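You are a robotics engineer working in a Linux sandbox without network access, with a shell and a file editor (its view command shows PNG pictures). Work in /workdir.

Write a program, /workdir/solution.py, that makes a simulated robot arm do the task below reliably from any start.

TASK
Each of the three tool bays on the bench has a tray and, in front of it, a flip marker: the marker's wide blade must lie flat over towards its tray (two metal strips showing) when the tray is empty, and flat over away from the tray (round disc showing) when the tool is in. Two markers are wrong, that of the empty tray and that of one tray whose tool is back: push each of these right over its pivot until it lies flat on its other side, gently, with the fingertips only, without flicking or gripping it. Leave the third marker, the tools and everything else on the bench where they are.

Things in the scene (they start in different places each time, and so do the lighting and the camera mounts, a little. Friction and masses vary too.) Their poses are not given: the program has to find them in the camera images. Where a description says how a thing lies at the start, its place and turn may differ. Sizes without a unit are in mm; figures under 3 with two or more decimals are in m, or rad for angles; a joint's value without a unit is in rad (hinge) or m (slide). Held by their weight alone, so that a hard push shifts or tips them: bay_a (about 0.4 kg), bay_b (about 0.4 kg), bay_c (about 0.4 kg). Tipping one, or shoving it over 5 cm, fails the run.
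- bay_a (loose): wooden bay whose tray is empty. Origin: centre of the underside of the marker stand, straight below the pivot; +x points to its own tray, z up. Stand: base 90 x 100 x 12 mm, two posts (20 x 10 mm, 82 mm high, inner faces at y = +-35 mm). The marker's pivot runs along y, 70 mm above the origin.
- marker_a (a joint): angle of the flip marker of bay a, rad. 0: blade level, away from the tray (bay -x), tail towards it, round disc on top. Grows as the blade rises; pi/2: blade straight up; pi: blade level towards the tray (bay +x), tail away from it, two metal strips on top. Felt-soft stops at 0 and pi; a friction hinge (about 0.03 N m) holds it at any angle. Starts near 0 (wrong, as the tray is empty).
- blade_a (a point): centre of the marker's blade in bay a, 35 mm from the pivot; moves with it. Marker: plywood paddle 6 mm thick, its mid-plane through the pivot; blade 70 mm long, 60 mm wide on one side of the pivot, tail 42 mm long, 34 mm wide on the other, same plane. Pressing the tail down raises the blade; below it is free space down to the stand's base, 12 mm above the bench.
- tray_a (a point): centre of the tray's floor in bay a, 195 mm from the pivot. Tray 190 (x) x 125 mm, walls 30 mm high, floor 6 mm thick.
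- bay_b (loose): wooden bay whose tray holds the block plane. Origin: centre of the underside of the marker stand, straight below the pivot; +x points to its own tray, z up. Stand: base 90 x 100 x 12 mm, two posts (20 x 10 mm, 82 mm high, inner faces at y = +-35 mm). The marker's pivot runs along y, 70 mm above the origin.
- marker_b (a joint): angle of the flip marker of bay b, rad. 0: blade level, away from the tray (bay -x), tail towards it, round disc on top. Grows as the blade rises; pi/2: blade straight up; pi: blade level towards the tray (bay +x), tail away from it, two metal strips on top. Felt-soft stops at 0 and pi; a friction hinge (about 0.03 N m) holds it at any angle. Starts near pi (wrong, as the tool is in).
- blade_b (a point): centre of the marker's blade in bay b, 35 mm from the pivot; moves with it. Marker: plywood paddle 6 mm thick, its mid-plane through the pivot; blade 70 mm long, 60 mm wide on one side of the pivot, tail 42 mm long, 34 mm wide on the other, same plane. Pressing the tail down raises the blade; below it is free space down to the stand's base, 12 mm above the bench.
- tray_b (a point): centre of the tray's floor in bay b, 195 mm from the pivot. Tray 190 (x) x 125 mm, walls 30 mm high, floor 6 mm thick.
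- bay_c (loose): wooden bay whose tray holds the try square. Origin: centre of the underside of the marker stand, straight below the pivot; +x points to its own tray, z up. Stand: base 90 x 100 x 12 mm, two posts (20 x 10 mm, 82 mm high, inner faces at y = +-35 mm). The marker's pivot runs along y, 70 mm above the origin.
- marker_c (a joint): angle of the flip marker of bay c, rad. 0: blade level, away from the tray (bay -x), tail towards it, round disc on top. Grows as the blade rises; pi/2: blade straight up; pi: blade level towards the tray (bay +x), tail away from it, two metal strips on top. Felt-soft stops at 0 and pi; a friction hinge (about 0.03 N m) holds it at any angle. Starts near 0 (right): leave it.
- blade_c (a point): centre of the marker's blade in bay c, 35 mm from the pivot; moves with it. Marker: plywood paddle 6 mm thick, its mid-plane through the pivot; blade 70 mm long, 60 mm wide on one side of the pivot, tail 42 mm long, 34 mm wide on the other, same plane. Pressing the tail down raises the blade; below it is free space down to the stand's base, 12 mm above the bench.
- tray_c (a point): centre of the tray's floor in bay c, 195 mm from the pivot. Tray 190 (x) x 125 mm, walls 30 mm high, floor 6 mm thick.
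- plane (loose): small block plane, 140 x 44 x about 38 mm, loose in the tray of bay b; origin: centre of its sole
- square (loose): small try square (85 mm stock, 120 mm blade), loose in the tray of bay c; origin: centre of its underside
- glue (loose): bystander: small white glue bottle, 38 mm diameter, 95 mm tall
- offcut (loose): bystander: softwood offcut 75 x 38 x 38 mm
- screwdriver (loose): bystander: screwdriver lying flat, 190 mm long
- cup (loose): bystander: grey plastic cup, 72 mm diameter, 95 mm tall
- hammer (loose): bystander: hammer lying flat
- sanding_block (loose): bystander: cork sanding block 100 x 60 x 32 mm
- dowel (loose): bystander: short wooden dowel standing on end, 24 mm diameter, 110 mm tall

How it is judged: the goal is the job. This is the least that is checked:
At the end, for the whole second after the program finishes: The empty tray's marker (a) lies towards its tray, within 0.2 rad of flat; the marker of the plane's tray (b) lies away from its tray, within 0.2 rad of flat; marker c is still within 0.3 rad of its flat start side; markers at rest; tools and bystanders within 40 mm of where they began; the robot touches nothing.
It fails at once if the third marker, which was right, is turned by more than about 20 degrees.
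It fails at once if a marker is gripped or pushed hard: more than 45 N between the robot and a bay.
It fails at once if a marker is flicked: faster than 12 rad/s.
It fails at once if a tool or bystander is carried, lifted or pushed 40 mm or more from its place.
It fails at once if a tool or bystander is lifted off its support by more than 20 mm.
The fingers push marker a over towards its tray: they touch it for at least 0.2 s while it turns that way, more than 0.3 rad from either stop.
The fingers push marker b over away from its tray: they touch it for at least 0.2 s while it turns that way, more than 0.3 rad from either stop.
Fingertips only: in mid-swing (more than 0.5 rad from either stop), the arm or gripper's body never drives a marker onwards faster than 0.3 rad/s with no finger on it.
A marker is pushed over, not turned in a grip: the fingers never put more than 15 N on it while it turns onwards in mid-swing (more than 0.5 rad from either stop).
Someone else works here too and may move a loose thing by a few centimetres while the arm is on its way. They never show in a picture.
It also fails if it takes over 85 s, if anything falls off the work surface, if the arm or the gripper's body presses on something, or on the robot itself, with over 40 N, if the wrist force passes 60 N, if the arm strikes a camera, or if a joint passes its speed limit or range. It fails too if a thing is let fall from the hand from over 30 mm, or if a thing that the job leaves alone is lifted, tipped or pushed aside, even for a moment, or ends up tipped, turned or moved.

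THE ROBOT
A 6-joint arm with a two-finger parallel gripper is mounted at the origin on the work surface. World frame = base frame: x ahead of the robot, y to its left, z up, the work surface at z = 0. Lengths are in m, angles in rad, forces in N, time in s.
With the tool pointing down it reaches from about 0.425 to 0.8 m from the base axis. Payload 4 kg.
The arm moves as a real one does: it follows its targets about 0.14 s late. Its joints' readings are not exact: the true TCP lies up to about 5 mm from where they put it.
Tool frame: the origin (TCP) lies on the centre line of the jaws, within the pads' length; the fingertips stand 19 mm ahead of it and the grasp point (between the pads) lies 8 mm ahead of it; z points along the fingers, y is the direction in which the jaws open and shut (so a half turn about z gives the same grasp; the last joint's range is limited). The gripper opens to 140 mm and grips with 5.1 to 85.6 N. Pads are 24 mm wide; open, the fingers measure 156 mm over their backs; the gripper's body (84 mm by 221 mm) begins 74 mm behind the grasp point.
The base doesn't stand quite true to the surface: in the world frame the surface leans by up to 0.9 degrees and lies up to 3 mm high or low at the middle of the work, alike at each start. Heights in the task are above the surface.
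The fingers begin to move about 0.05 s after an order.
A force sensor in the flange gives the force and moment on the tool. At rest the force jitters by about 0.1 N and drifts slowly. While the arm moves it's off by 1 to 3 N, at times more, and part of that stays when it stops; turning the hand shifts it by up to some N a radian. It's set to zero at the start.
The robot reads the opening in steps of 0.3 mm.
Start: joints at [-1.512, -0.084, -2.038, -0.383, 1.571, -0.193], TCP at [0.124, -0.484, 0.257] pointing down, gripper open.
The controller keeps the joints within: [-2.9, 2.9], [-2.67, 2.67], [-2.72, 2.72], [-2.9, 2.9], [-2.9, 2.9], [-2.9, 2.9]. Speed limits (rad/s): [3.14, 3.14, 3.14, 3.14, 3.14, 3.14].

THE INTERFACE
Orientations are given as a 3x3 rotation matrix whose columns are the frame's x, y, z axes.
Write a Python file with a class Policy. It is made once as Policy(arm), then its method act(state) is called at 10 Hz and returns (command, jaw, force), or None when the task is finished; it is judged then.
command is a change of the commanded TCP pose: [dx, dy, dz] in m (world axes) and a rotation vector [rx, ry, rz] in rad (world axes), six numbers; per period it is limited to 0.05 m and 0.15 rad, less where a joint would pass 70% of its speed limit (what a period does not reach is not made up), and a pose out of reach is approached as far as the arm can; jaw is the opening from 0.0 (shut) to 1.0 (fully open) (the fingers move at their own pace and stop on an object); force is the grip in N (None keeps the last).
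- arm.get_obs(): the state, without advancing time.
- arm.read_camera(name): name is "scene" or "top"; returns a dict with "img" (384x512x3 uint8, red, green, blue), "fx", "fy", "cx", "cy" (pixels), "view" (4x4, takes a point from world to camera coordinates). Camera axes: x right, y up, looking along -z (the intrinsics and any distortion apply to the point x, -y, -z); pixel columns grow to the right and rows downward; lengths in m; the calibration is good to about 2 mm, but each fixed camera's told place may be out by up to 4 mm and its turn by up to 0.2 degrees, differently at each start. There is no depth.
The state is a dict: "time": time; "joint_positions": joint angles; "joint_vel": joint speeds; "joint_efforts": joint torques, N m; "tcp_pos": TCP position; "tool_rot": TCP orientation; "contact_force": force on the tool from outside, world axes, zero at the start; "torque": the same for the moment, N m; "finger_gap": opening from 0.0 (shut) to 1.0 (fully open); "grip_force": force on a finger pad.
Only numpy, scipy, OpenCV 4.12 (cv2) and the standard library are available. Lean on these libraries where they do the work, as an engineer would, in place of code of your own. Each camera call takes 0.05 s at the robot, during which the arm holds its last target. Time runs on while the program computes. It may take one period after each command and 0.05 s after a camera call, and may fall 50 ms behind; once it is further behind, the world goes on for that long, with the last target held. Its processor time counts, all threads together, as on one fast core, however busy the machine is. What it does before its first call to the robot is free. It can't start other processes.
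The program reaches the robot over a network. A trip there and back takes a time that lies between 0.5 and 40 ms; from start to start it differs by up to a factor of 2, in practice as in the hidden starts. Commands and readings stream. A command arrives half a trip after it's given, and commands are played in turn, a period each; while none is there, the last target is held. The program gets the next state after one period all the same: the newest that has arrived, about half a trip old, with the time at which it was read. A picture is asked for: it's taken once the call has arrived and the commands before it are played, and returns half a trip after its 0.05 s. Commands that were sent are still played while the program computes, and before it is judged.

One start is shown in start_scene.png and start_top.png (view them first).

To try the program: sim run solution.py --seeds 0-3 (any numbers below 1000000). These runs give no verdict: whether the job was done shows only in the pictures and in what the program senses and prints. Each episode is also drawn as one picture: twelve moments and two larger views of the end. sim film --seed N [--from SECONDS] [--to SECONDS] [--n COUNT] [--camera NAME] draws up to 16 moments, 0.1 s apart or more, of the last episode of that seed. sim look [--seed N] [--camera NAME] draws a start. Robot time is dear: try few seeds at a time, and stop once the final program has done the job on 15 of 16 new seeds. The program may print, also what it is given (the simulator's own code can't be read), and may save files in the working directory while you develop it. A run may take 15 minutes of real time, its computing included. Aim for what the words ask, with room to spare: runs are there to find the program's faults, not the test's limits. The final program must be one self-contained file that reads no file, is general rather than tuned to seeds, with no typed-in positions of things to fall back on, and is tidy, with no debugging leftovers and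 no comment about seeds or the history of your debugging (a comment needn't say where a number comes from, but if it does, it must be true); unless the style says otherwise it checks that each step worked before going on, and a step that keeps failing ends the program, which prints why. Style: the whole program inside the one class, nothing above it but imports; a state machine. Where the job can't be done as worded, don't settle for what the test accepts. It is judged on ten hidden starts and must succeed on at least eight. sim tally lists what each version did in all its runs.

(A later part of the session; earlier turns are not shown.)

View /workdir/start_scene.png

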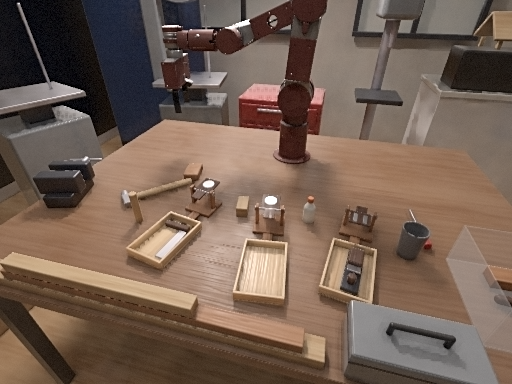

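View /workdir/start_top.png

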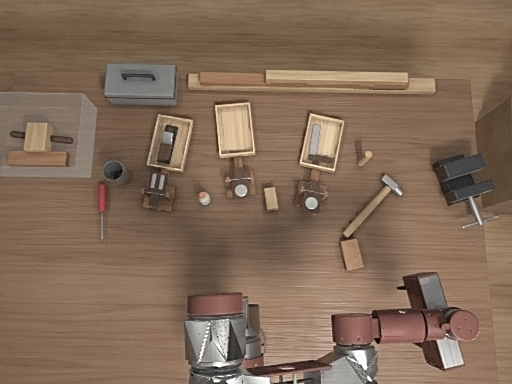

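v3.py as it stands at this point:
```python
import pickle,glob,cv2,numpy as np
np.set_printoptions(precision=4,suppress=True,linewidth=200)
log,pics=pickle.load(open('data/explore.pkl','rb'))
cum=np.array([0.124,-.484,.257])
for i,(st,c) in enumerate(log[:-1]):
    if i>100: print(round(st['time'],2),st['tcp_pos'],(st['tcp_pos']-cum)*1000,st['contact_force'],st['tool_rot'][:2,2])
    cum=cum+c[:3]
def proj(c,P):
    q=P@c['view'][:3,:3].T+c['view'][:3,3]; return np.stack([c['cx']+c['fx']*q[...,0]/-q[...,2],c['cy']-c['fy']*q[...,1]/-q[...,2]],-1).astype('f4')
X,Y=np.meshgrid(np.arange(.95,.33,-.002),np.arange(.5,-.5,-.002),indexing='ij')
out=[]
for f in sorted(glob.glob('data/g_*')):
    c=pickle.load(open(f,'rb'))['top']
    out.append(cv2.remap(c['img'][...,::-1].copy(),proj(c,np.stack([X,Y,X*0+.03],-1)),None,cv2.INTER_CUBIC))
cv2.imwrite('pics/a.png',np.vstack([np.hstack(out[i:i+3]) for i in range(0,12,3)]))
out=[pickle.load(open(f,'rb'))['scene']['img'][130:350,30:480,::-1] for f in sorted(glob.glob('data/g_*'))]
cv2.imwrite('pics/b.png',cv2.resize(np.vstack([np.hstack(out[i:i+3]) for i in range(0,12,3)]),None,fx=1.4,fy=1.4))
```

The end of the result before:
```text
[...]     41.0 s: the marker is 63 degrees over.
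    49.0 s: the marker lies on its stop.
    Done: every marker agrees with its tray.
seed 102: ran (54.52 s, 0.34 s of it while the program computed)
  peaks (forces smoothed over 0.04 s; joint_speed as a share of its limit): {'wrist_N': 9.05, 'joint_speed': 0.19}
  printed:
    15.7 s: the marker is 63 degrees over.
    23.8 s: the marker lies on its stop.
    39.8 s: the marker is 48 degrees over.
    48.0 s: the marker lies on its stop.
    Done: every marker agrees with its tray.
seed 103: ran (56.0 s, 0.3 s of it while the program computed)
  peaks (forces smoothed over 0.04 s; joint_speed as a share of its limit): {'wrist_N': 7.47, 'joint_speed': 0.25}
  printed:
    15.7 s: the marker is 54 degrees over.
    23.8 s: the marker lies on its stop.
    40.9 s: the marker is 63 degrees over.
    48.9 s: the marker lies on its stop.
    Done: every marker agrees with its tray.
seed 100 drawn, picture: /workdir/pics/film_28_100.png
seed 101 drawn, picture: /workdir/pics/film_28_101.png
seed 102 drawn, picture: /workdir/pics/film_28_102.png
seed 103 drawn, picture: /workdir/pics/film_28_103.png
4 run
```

```bash
cd /workdir; sim run solution.py --seeds 104-107; cat > ends.py <<'E'
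import sys,glob,cv2,numpy as np,subprocess,re
rows=[]
for s in sys.argv[1:]:
    f=sorted(glob.glob('pics/film_*_%s.png'%s))[-1];im=cv2.imread(f)
    st=cv2.imread(re.search(r'/\S+png',subprocess.run(['sim','look','--seed',s,'--camera','top'],capture_output=True,text=True).stdout).group())
    st=cv2.resize(st,(600,450));end=im[675:,:600]
    r=np.hstack([x[70:330,60:520] for x in(st,end,cv2.absdiff(st,end))]+[im[675+150:675+410,660:1120]]).copy()
    cv2.putText(r,s,(5,20),0,.7,(0,255,255),2);rows.append(r)
cv2.imwrite('pics/a.png',np.vstack(rows))
E
python3 ends.py 100 101 102 103 104 105 106 107; sim tally
```

View /workdir/pics/a.png

```text
seed 104: ran (54.23 s, 0.33 s of it while the program computed)
  peaks (forces smoothed over 0.04 s; joint_speed as a share of its limit): {'wrist_N': 6.47, 'joint_speed': 0.19}
  printed:
    15.4 s: the marker is 63 degrees over.
    23.4 s: the marker lies on its stop.
    39.6 s: the marker is 51 degrees over.
    47.8 s: the marker lies on its stop.
    Done: every marker agrees with its tray.
seed 105: ran (56.31 s, 0.23 s of it while the program computed)
  peaks (forces smoothed over 0.04 s; joint_speed as a share of its limit): {'wrist_N': 9.52, 'joint_speed': 0.23}
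  printed:
    15.2 s: the marker is 45 degrees over.
    23.3 s: the marker lies on its stop.
    41.0 s: the marker is 66 degrees over.
    48.9 s: the marker lies on its stop.
    Done: every marker agrees with its tray.
seed 106: ran (54.57 s, 0.25 s of it while the program computed)
  peaks (forces smoothed over 0.04 s; joint_speed as a share of its limit): {'wrist_N': 11.85, 'joint_speed': 0.24}
  printed:
    15.7 s: the marker is 45 degrees over.
    23.9 s: the marker lies on its stop.
    40.2 s: the marker is 63 degrees over.
    48.2 s: the marker lies on its stop.
    Done: every marker agrees with its tray.
seed 107: ran (56.26 s, 0.27 s of it while the program computed)
  peaks (forces smoothed over 0.04 s; joint_speed as a share of its limit): {'wrist_N': 8.29, 'joint_speed': 0.19}
  printed:
    16.3 s: the marker is 63 degrees over.
    24.3 s: the marker lies on its stop.
    40.6 s: the marker is 42 degrees over.
    48.8 s: the marker lies on its stop.
    Done: every marker agrees with its tray.
seed 104 drawn, picture: /workdir/pics/film_32_104.png
seed 105 drawn, picture: /workdir/pics/film_32_105.png
seed 106 drawn, picture: /workdir/pics/film_32_106.png
seed 107 drawn, picture: /workdir/pics/film_32_107.png
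4 run
version 1, grab.py: 12 runs, on seeds 0-1,3-12; peak wrist force 0 N, highest fall 0 mm, largest shift of a thing to be left alone 0 mm
version 2, explore.py: 1 runs, on seeds 2; peak wrist force 1 N, highest fall 0 mm, largest shift of a thing to be left alone 0 mm
version 3, dev.py: 2 runs, on seeds 0-1; peak wrist force 11 N, highest fall 0 mm, largest shift of a thing to be left alone 1 mm
version 4, reach.py: 1 runs, on seeds 2; peak wrist force 1 N, highest fall 0 mm, largest shift of a thing to be left alone 0 mm
version 5, dev.py: 4 runs, on seeds 0-3; peak wrist force 12 N, highest fall 0 mm, largest shift of a thing to be left alone 1 mm
version 6, dev.py: 4 runs, on seeds 2-3,10-11; peak wrist force 13 N, highest fall 0 mm, largest shift of a thing to be left alone 2 mm
version 7, solution.py as it stands: 8 runs, on seeds 100-107; peak wrist force 12 N, highest fall 0 mm, largest shift of a thing to be left alone 1 mm
```

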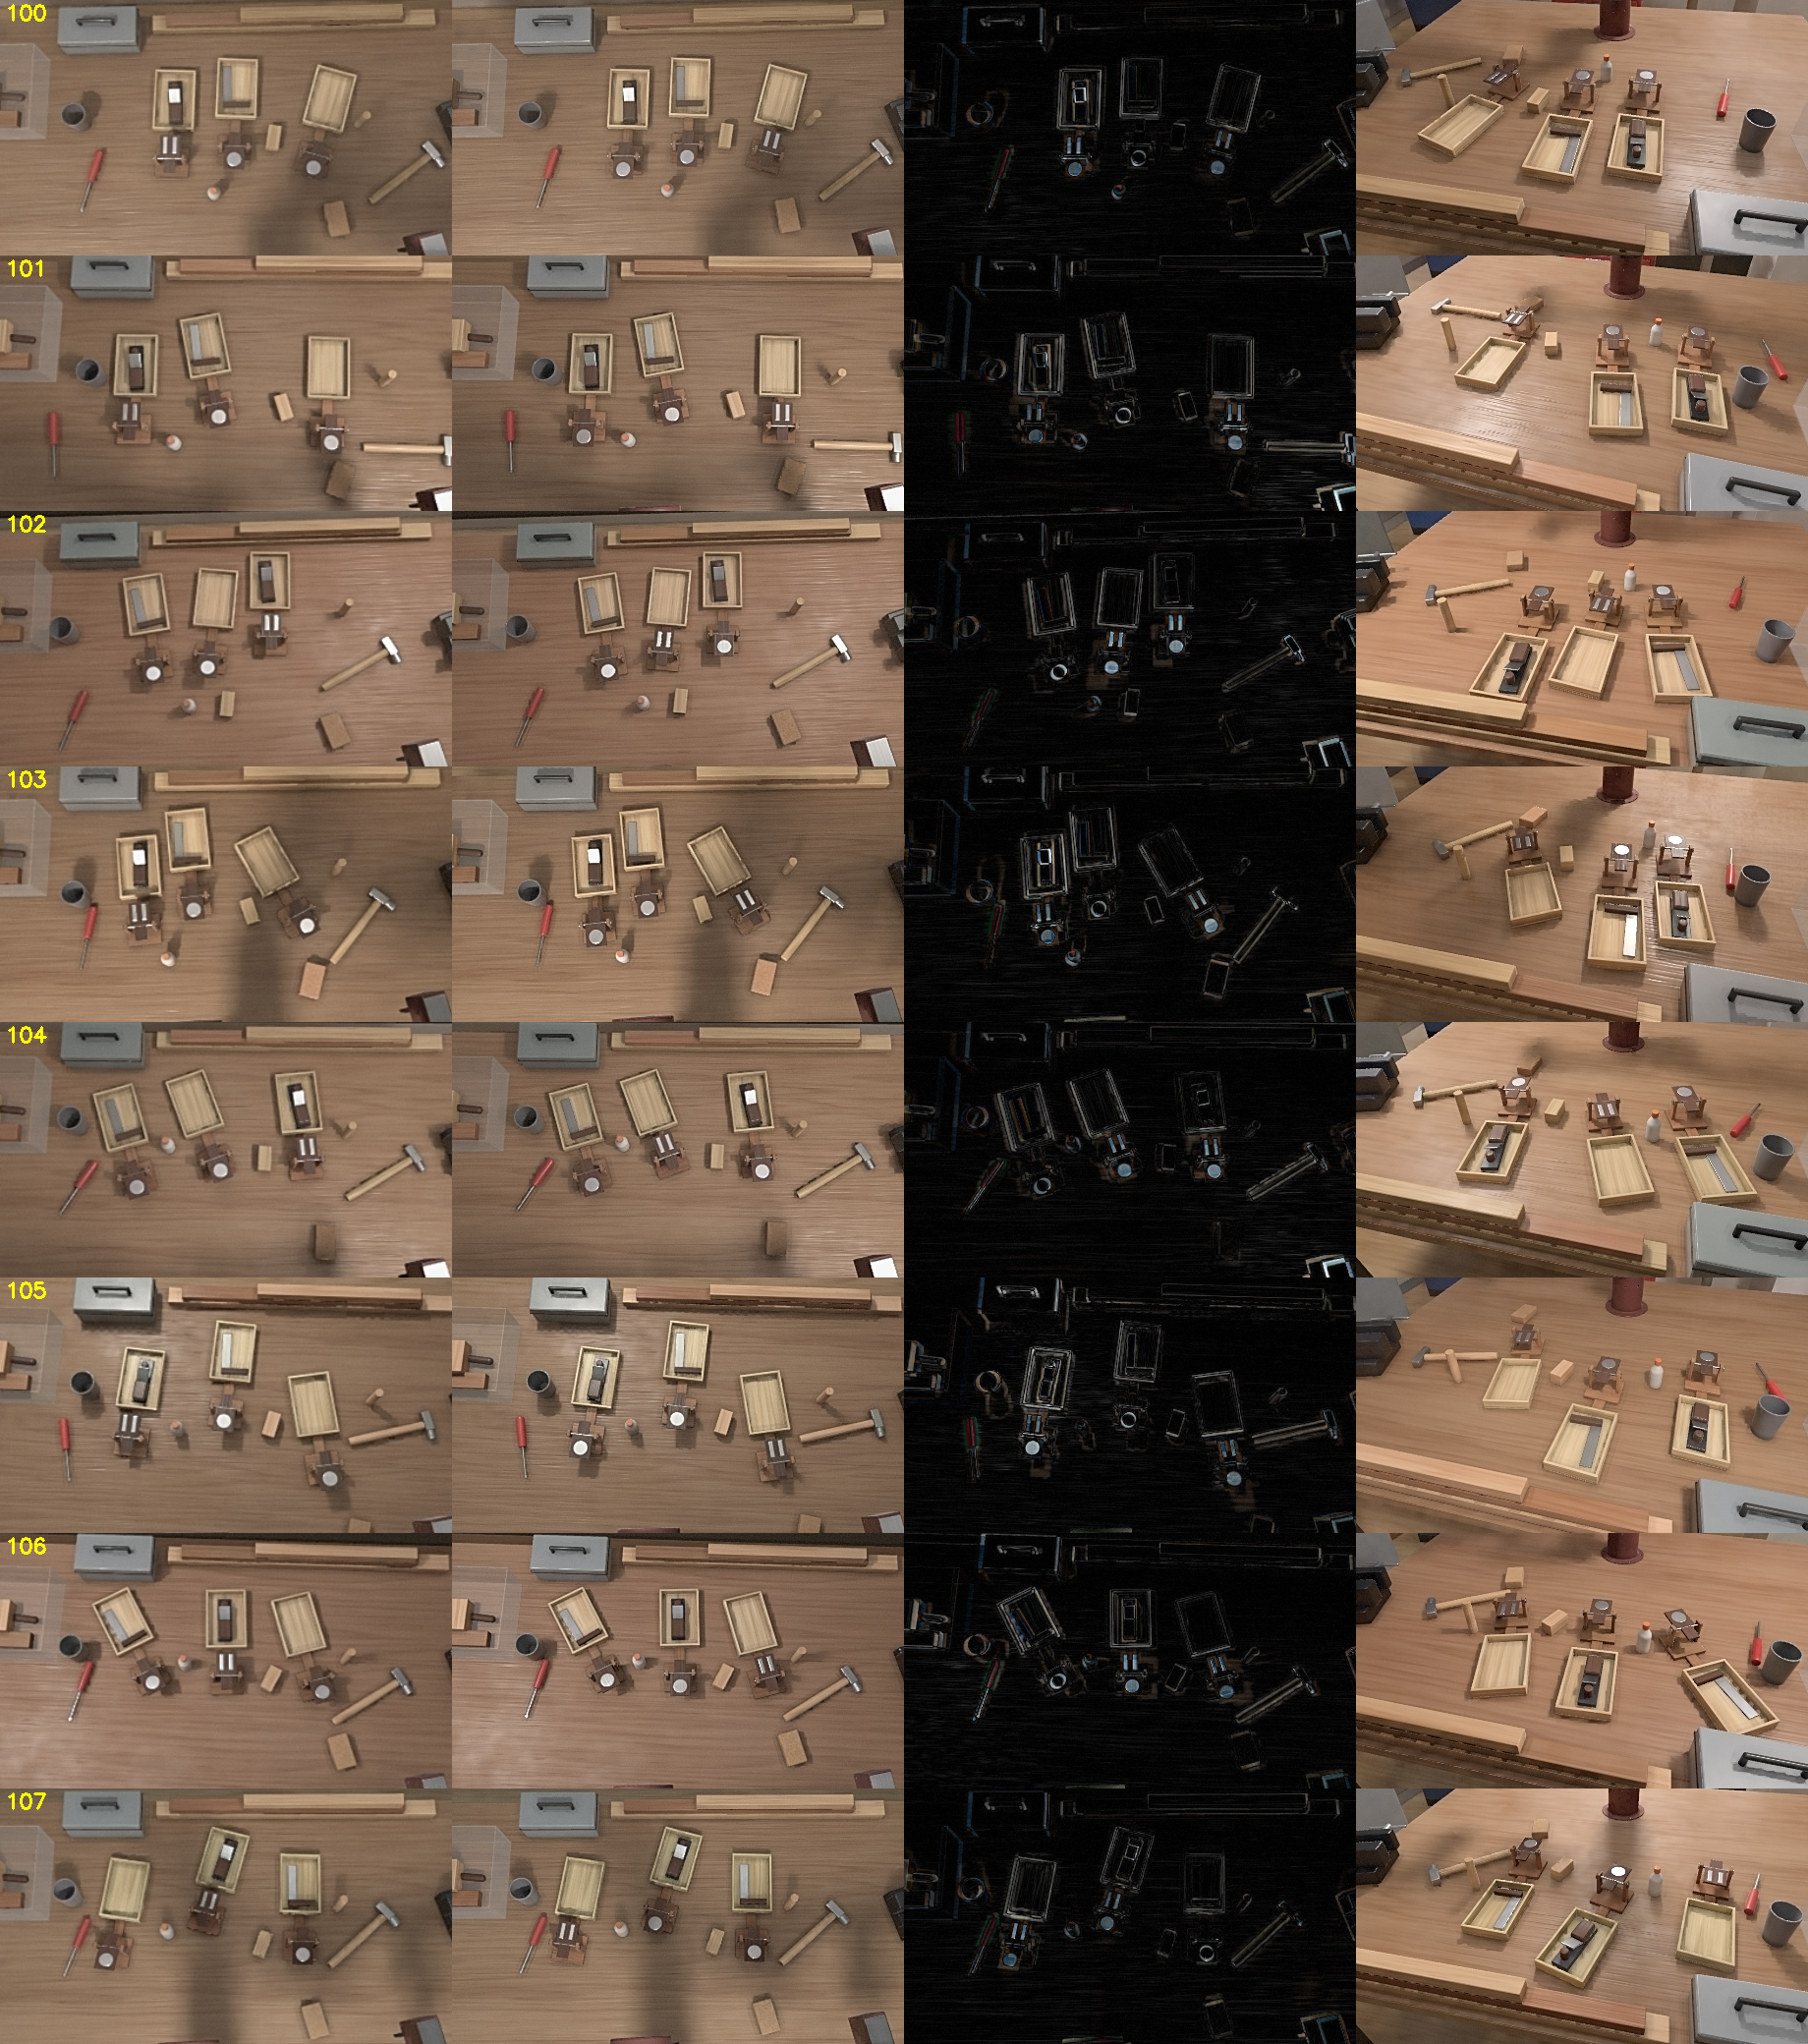

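```bash
cd /workdir; sim run solution.py --seeds 108-111 | grep -v drawn; sim run solution.py --seeds 112-115 | grep -v drawn; python3 ends.py 108 109 110 111 112 113 114 115
cat solution.py - > fault.py <<'E'

_P = Policy
class Policy(_P):
    def read_bays(s, top):
        b = super().read_bays(top)
        if s.surveys == 0:
            for k, x in zip((1, -1, 1), b): x.pose += [0.03*k, -0.03, 0, 0.12*k]
        return b
    def on_press(s):
        s.n = getattr(s, 'n', 0) + 1
        s.PRESS_PATH = ((0.026, 0.0), (0.026, -0.003)) if s.n == 1 else _P.PRESS_PATH
        return super().on_press()
E
sim run fault.py --seeds 4; sim tally | tail -3
```

View /workdir/pics/a.png

```text
seed 108: ran (55.8 s, 0.33 s of it while the program computed)
  peaks (forces smoothed over 0.04 s; joint_speed as a share of its limit): {'wrist_N': 9.49, 'joint_speed': 0.19}
  printed:
    16.2 s: the marker is 63 degrees over.
    24.2 s: the marker lies on its stop.
    40.2 s: the marker is 57 degrees over.
    48.4 s: the marker lies on its stop.
    Done: every marker agrees with its tray.
seed 109: ran (56.11 s, 0.33 s of it while the program computed)
  peaks (forces smoothed over 0.04 s; joint_speed as a share of its limit): {'wrist_N': 6.21, 'joint_speed': 0.19}
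  printed:
    15.3 s: the marker is 57 degrees over.
    23.5 s: the marker lies on its stop.
    40.8 s: the marker is 60 degrees over.
    48.8 s: the marker lies on its stop.
    Done: every marker agrees with its tray.
seed 110: ran (55.98 s, 0.28 s of it while the program computed)
  peaks (forces smoothed over 0.04 s; joint_speed as a share of its limit): {'wrist_N': 8.49, 'joint_speed': 0.19}
  printed:
    15.6 s: the marker is 48 degrees over.
    23.7 s: the marker lies on its stop.
    40.9 s: the marker is 60 degrees over.
    48.8 s: the marker lies on its stop.
    Done: every marker agrees with its tray.
seed 111: ran (56.43 s, 0.25 s of it while the program computed)
  peaks (forces smoothed over 0.04 s; joint_speed as a share of its limit): {'wrist_N': 8.3, 'joint_speed': 0.19}
  printed:
    15.6 s: the marker is 54 degrees over.
    23.7 s: the marker lies on its stop.
    41.1 s: the marker is 60 degrees over.
    49.0 s: the marker lies on its stop.
    Done: every marker agrees with its tray.
4 run
seed 112: ran (56.35 s, 0.32 s of it while the program computed)
  peaks (forces smoothed over 0.04 s; joint_speed as a share of its limit): {'wrist_N': 8.05, 'joint_speed': 0.19}
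  printed:
    15.2 s: the marker is 66 degrees over.
    23.2 s: the marker lies on its stop.
    40.8 s: the marker is 54 degrees over.
    49.0 s: the marker lies on its stop.
    Done: every marker agrees with its tray.
seed 113: ran (53.71 s, 0.33 s of it while the program computed)
  peaks (forces smoothed over 0.04 s; joint_speed as a share of its limit): {'wrist_N': 7.25, 'joint_speed': 0.19}
  printed:
    15.0 s: the marker is 60 degrees over.
    23.0 s: the marker lies on its stop.
    39.1 s: the marker is 42 degrees over.
    47.3 s: the marker lies on its stop.
    Done: every marker agrees with its tray.
seed 114: ran (56.23 s, 0.24 s of it while the program computed)
  peaks (forces smoothed over 0.04 s; joint_speed as a share of its limit): {'wrist_N': 9.48, 'joint_speed': 0.19}
  printed:
    15.2 s: the marker is 54 degrees over.
    23.3 s: the marker lies on its stop.
    41.1 s: the marker is 66 degrees over.
    49.0 s: the marker lies on its stop.
    Done: every marker agrees with its tray.
seed 115: ran (56.2 s, 0.28 s of it while the program computed)
  peaks (forces smoothed over 0.04 s; joint_speed as a share of its limit): {'wrist_N': 10.59, 'joint_speed': 0.26}
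  printed:
    16.1 s: the marker is 63 degrees over.
    24.1 s: the marker lies on its stop.
    40.4 s: the marker is 57 degrees over.
    48.6 s: the marker lies on its stop.
    Done: every marker agrees with its tray.
4 run
seed 4: ran (59.94 s, 0.33 s of it while the program computed)
  peaks (forces smoothed over 0.04 s; joint_speed as a share of its limit): {'wrist_N': 7.44, 'joint_speed': 0.26}
  printed:
    13.6 s: the marker is 15 degrees over.
    21.3 s: the marker is 63 degrees over.
    29.2 s: the marker lies on its stop.
    45.5 s: the marker is 60 degrees over.
    53.6 s: the marker lies on its stop.
    Done: every marker agrees with its tray.
seed 4 drawn, picture: /workdir/pics/film_41_4.png
1 run
version 6, dev.py: 4 runs, on seeds 2-3,10-11; peak wrist force 13 N, highest fall 0 mm, largest shift of a thing to be left alone 2 mm
version 7, solution.py as it stands: 16 runs, on seeds 100-115; peak wrist force 12 N, highest fall 0 mm, largest shift of a thing to be left alone 1 mm
version 8, fault.py: 1 runs, on seeds 4; peak wrist force 7 N, highest fall 0 mm, largest shift of a thing to be left alone 1 mm
```

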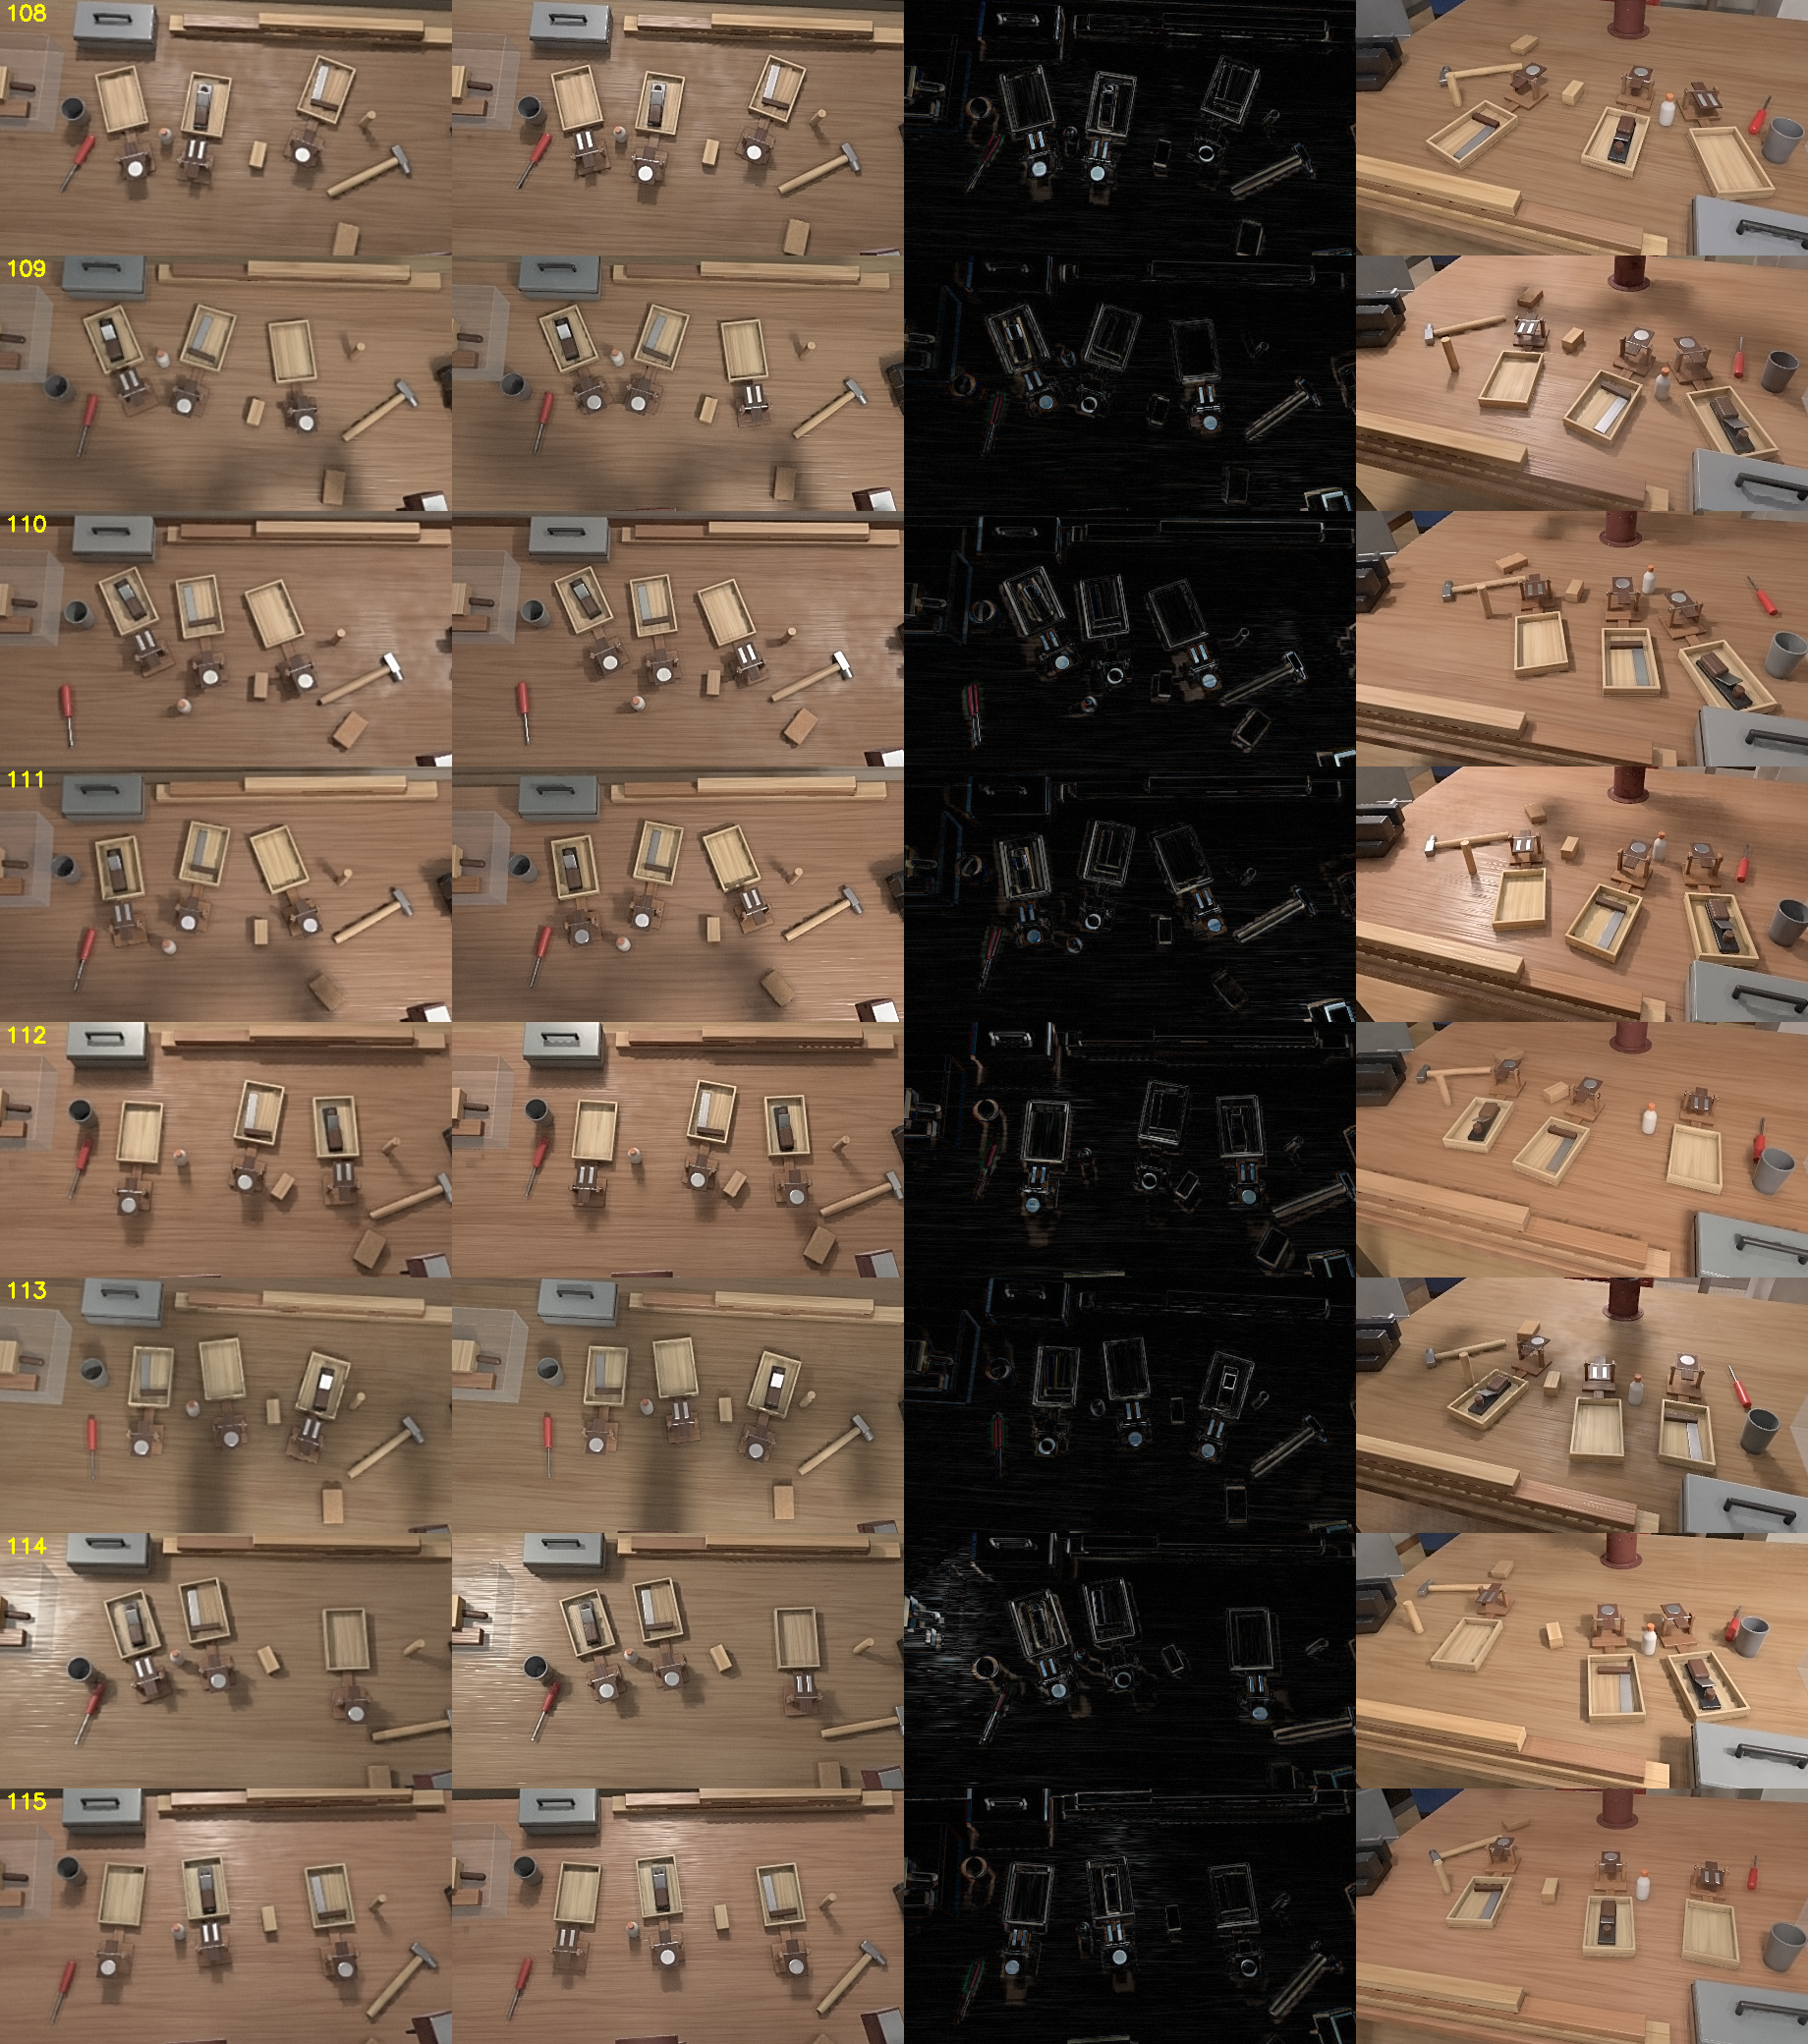

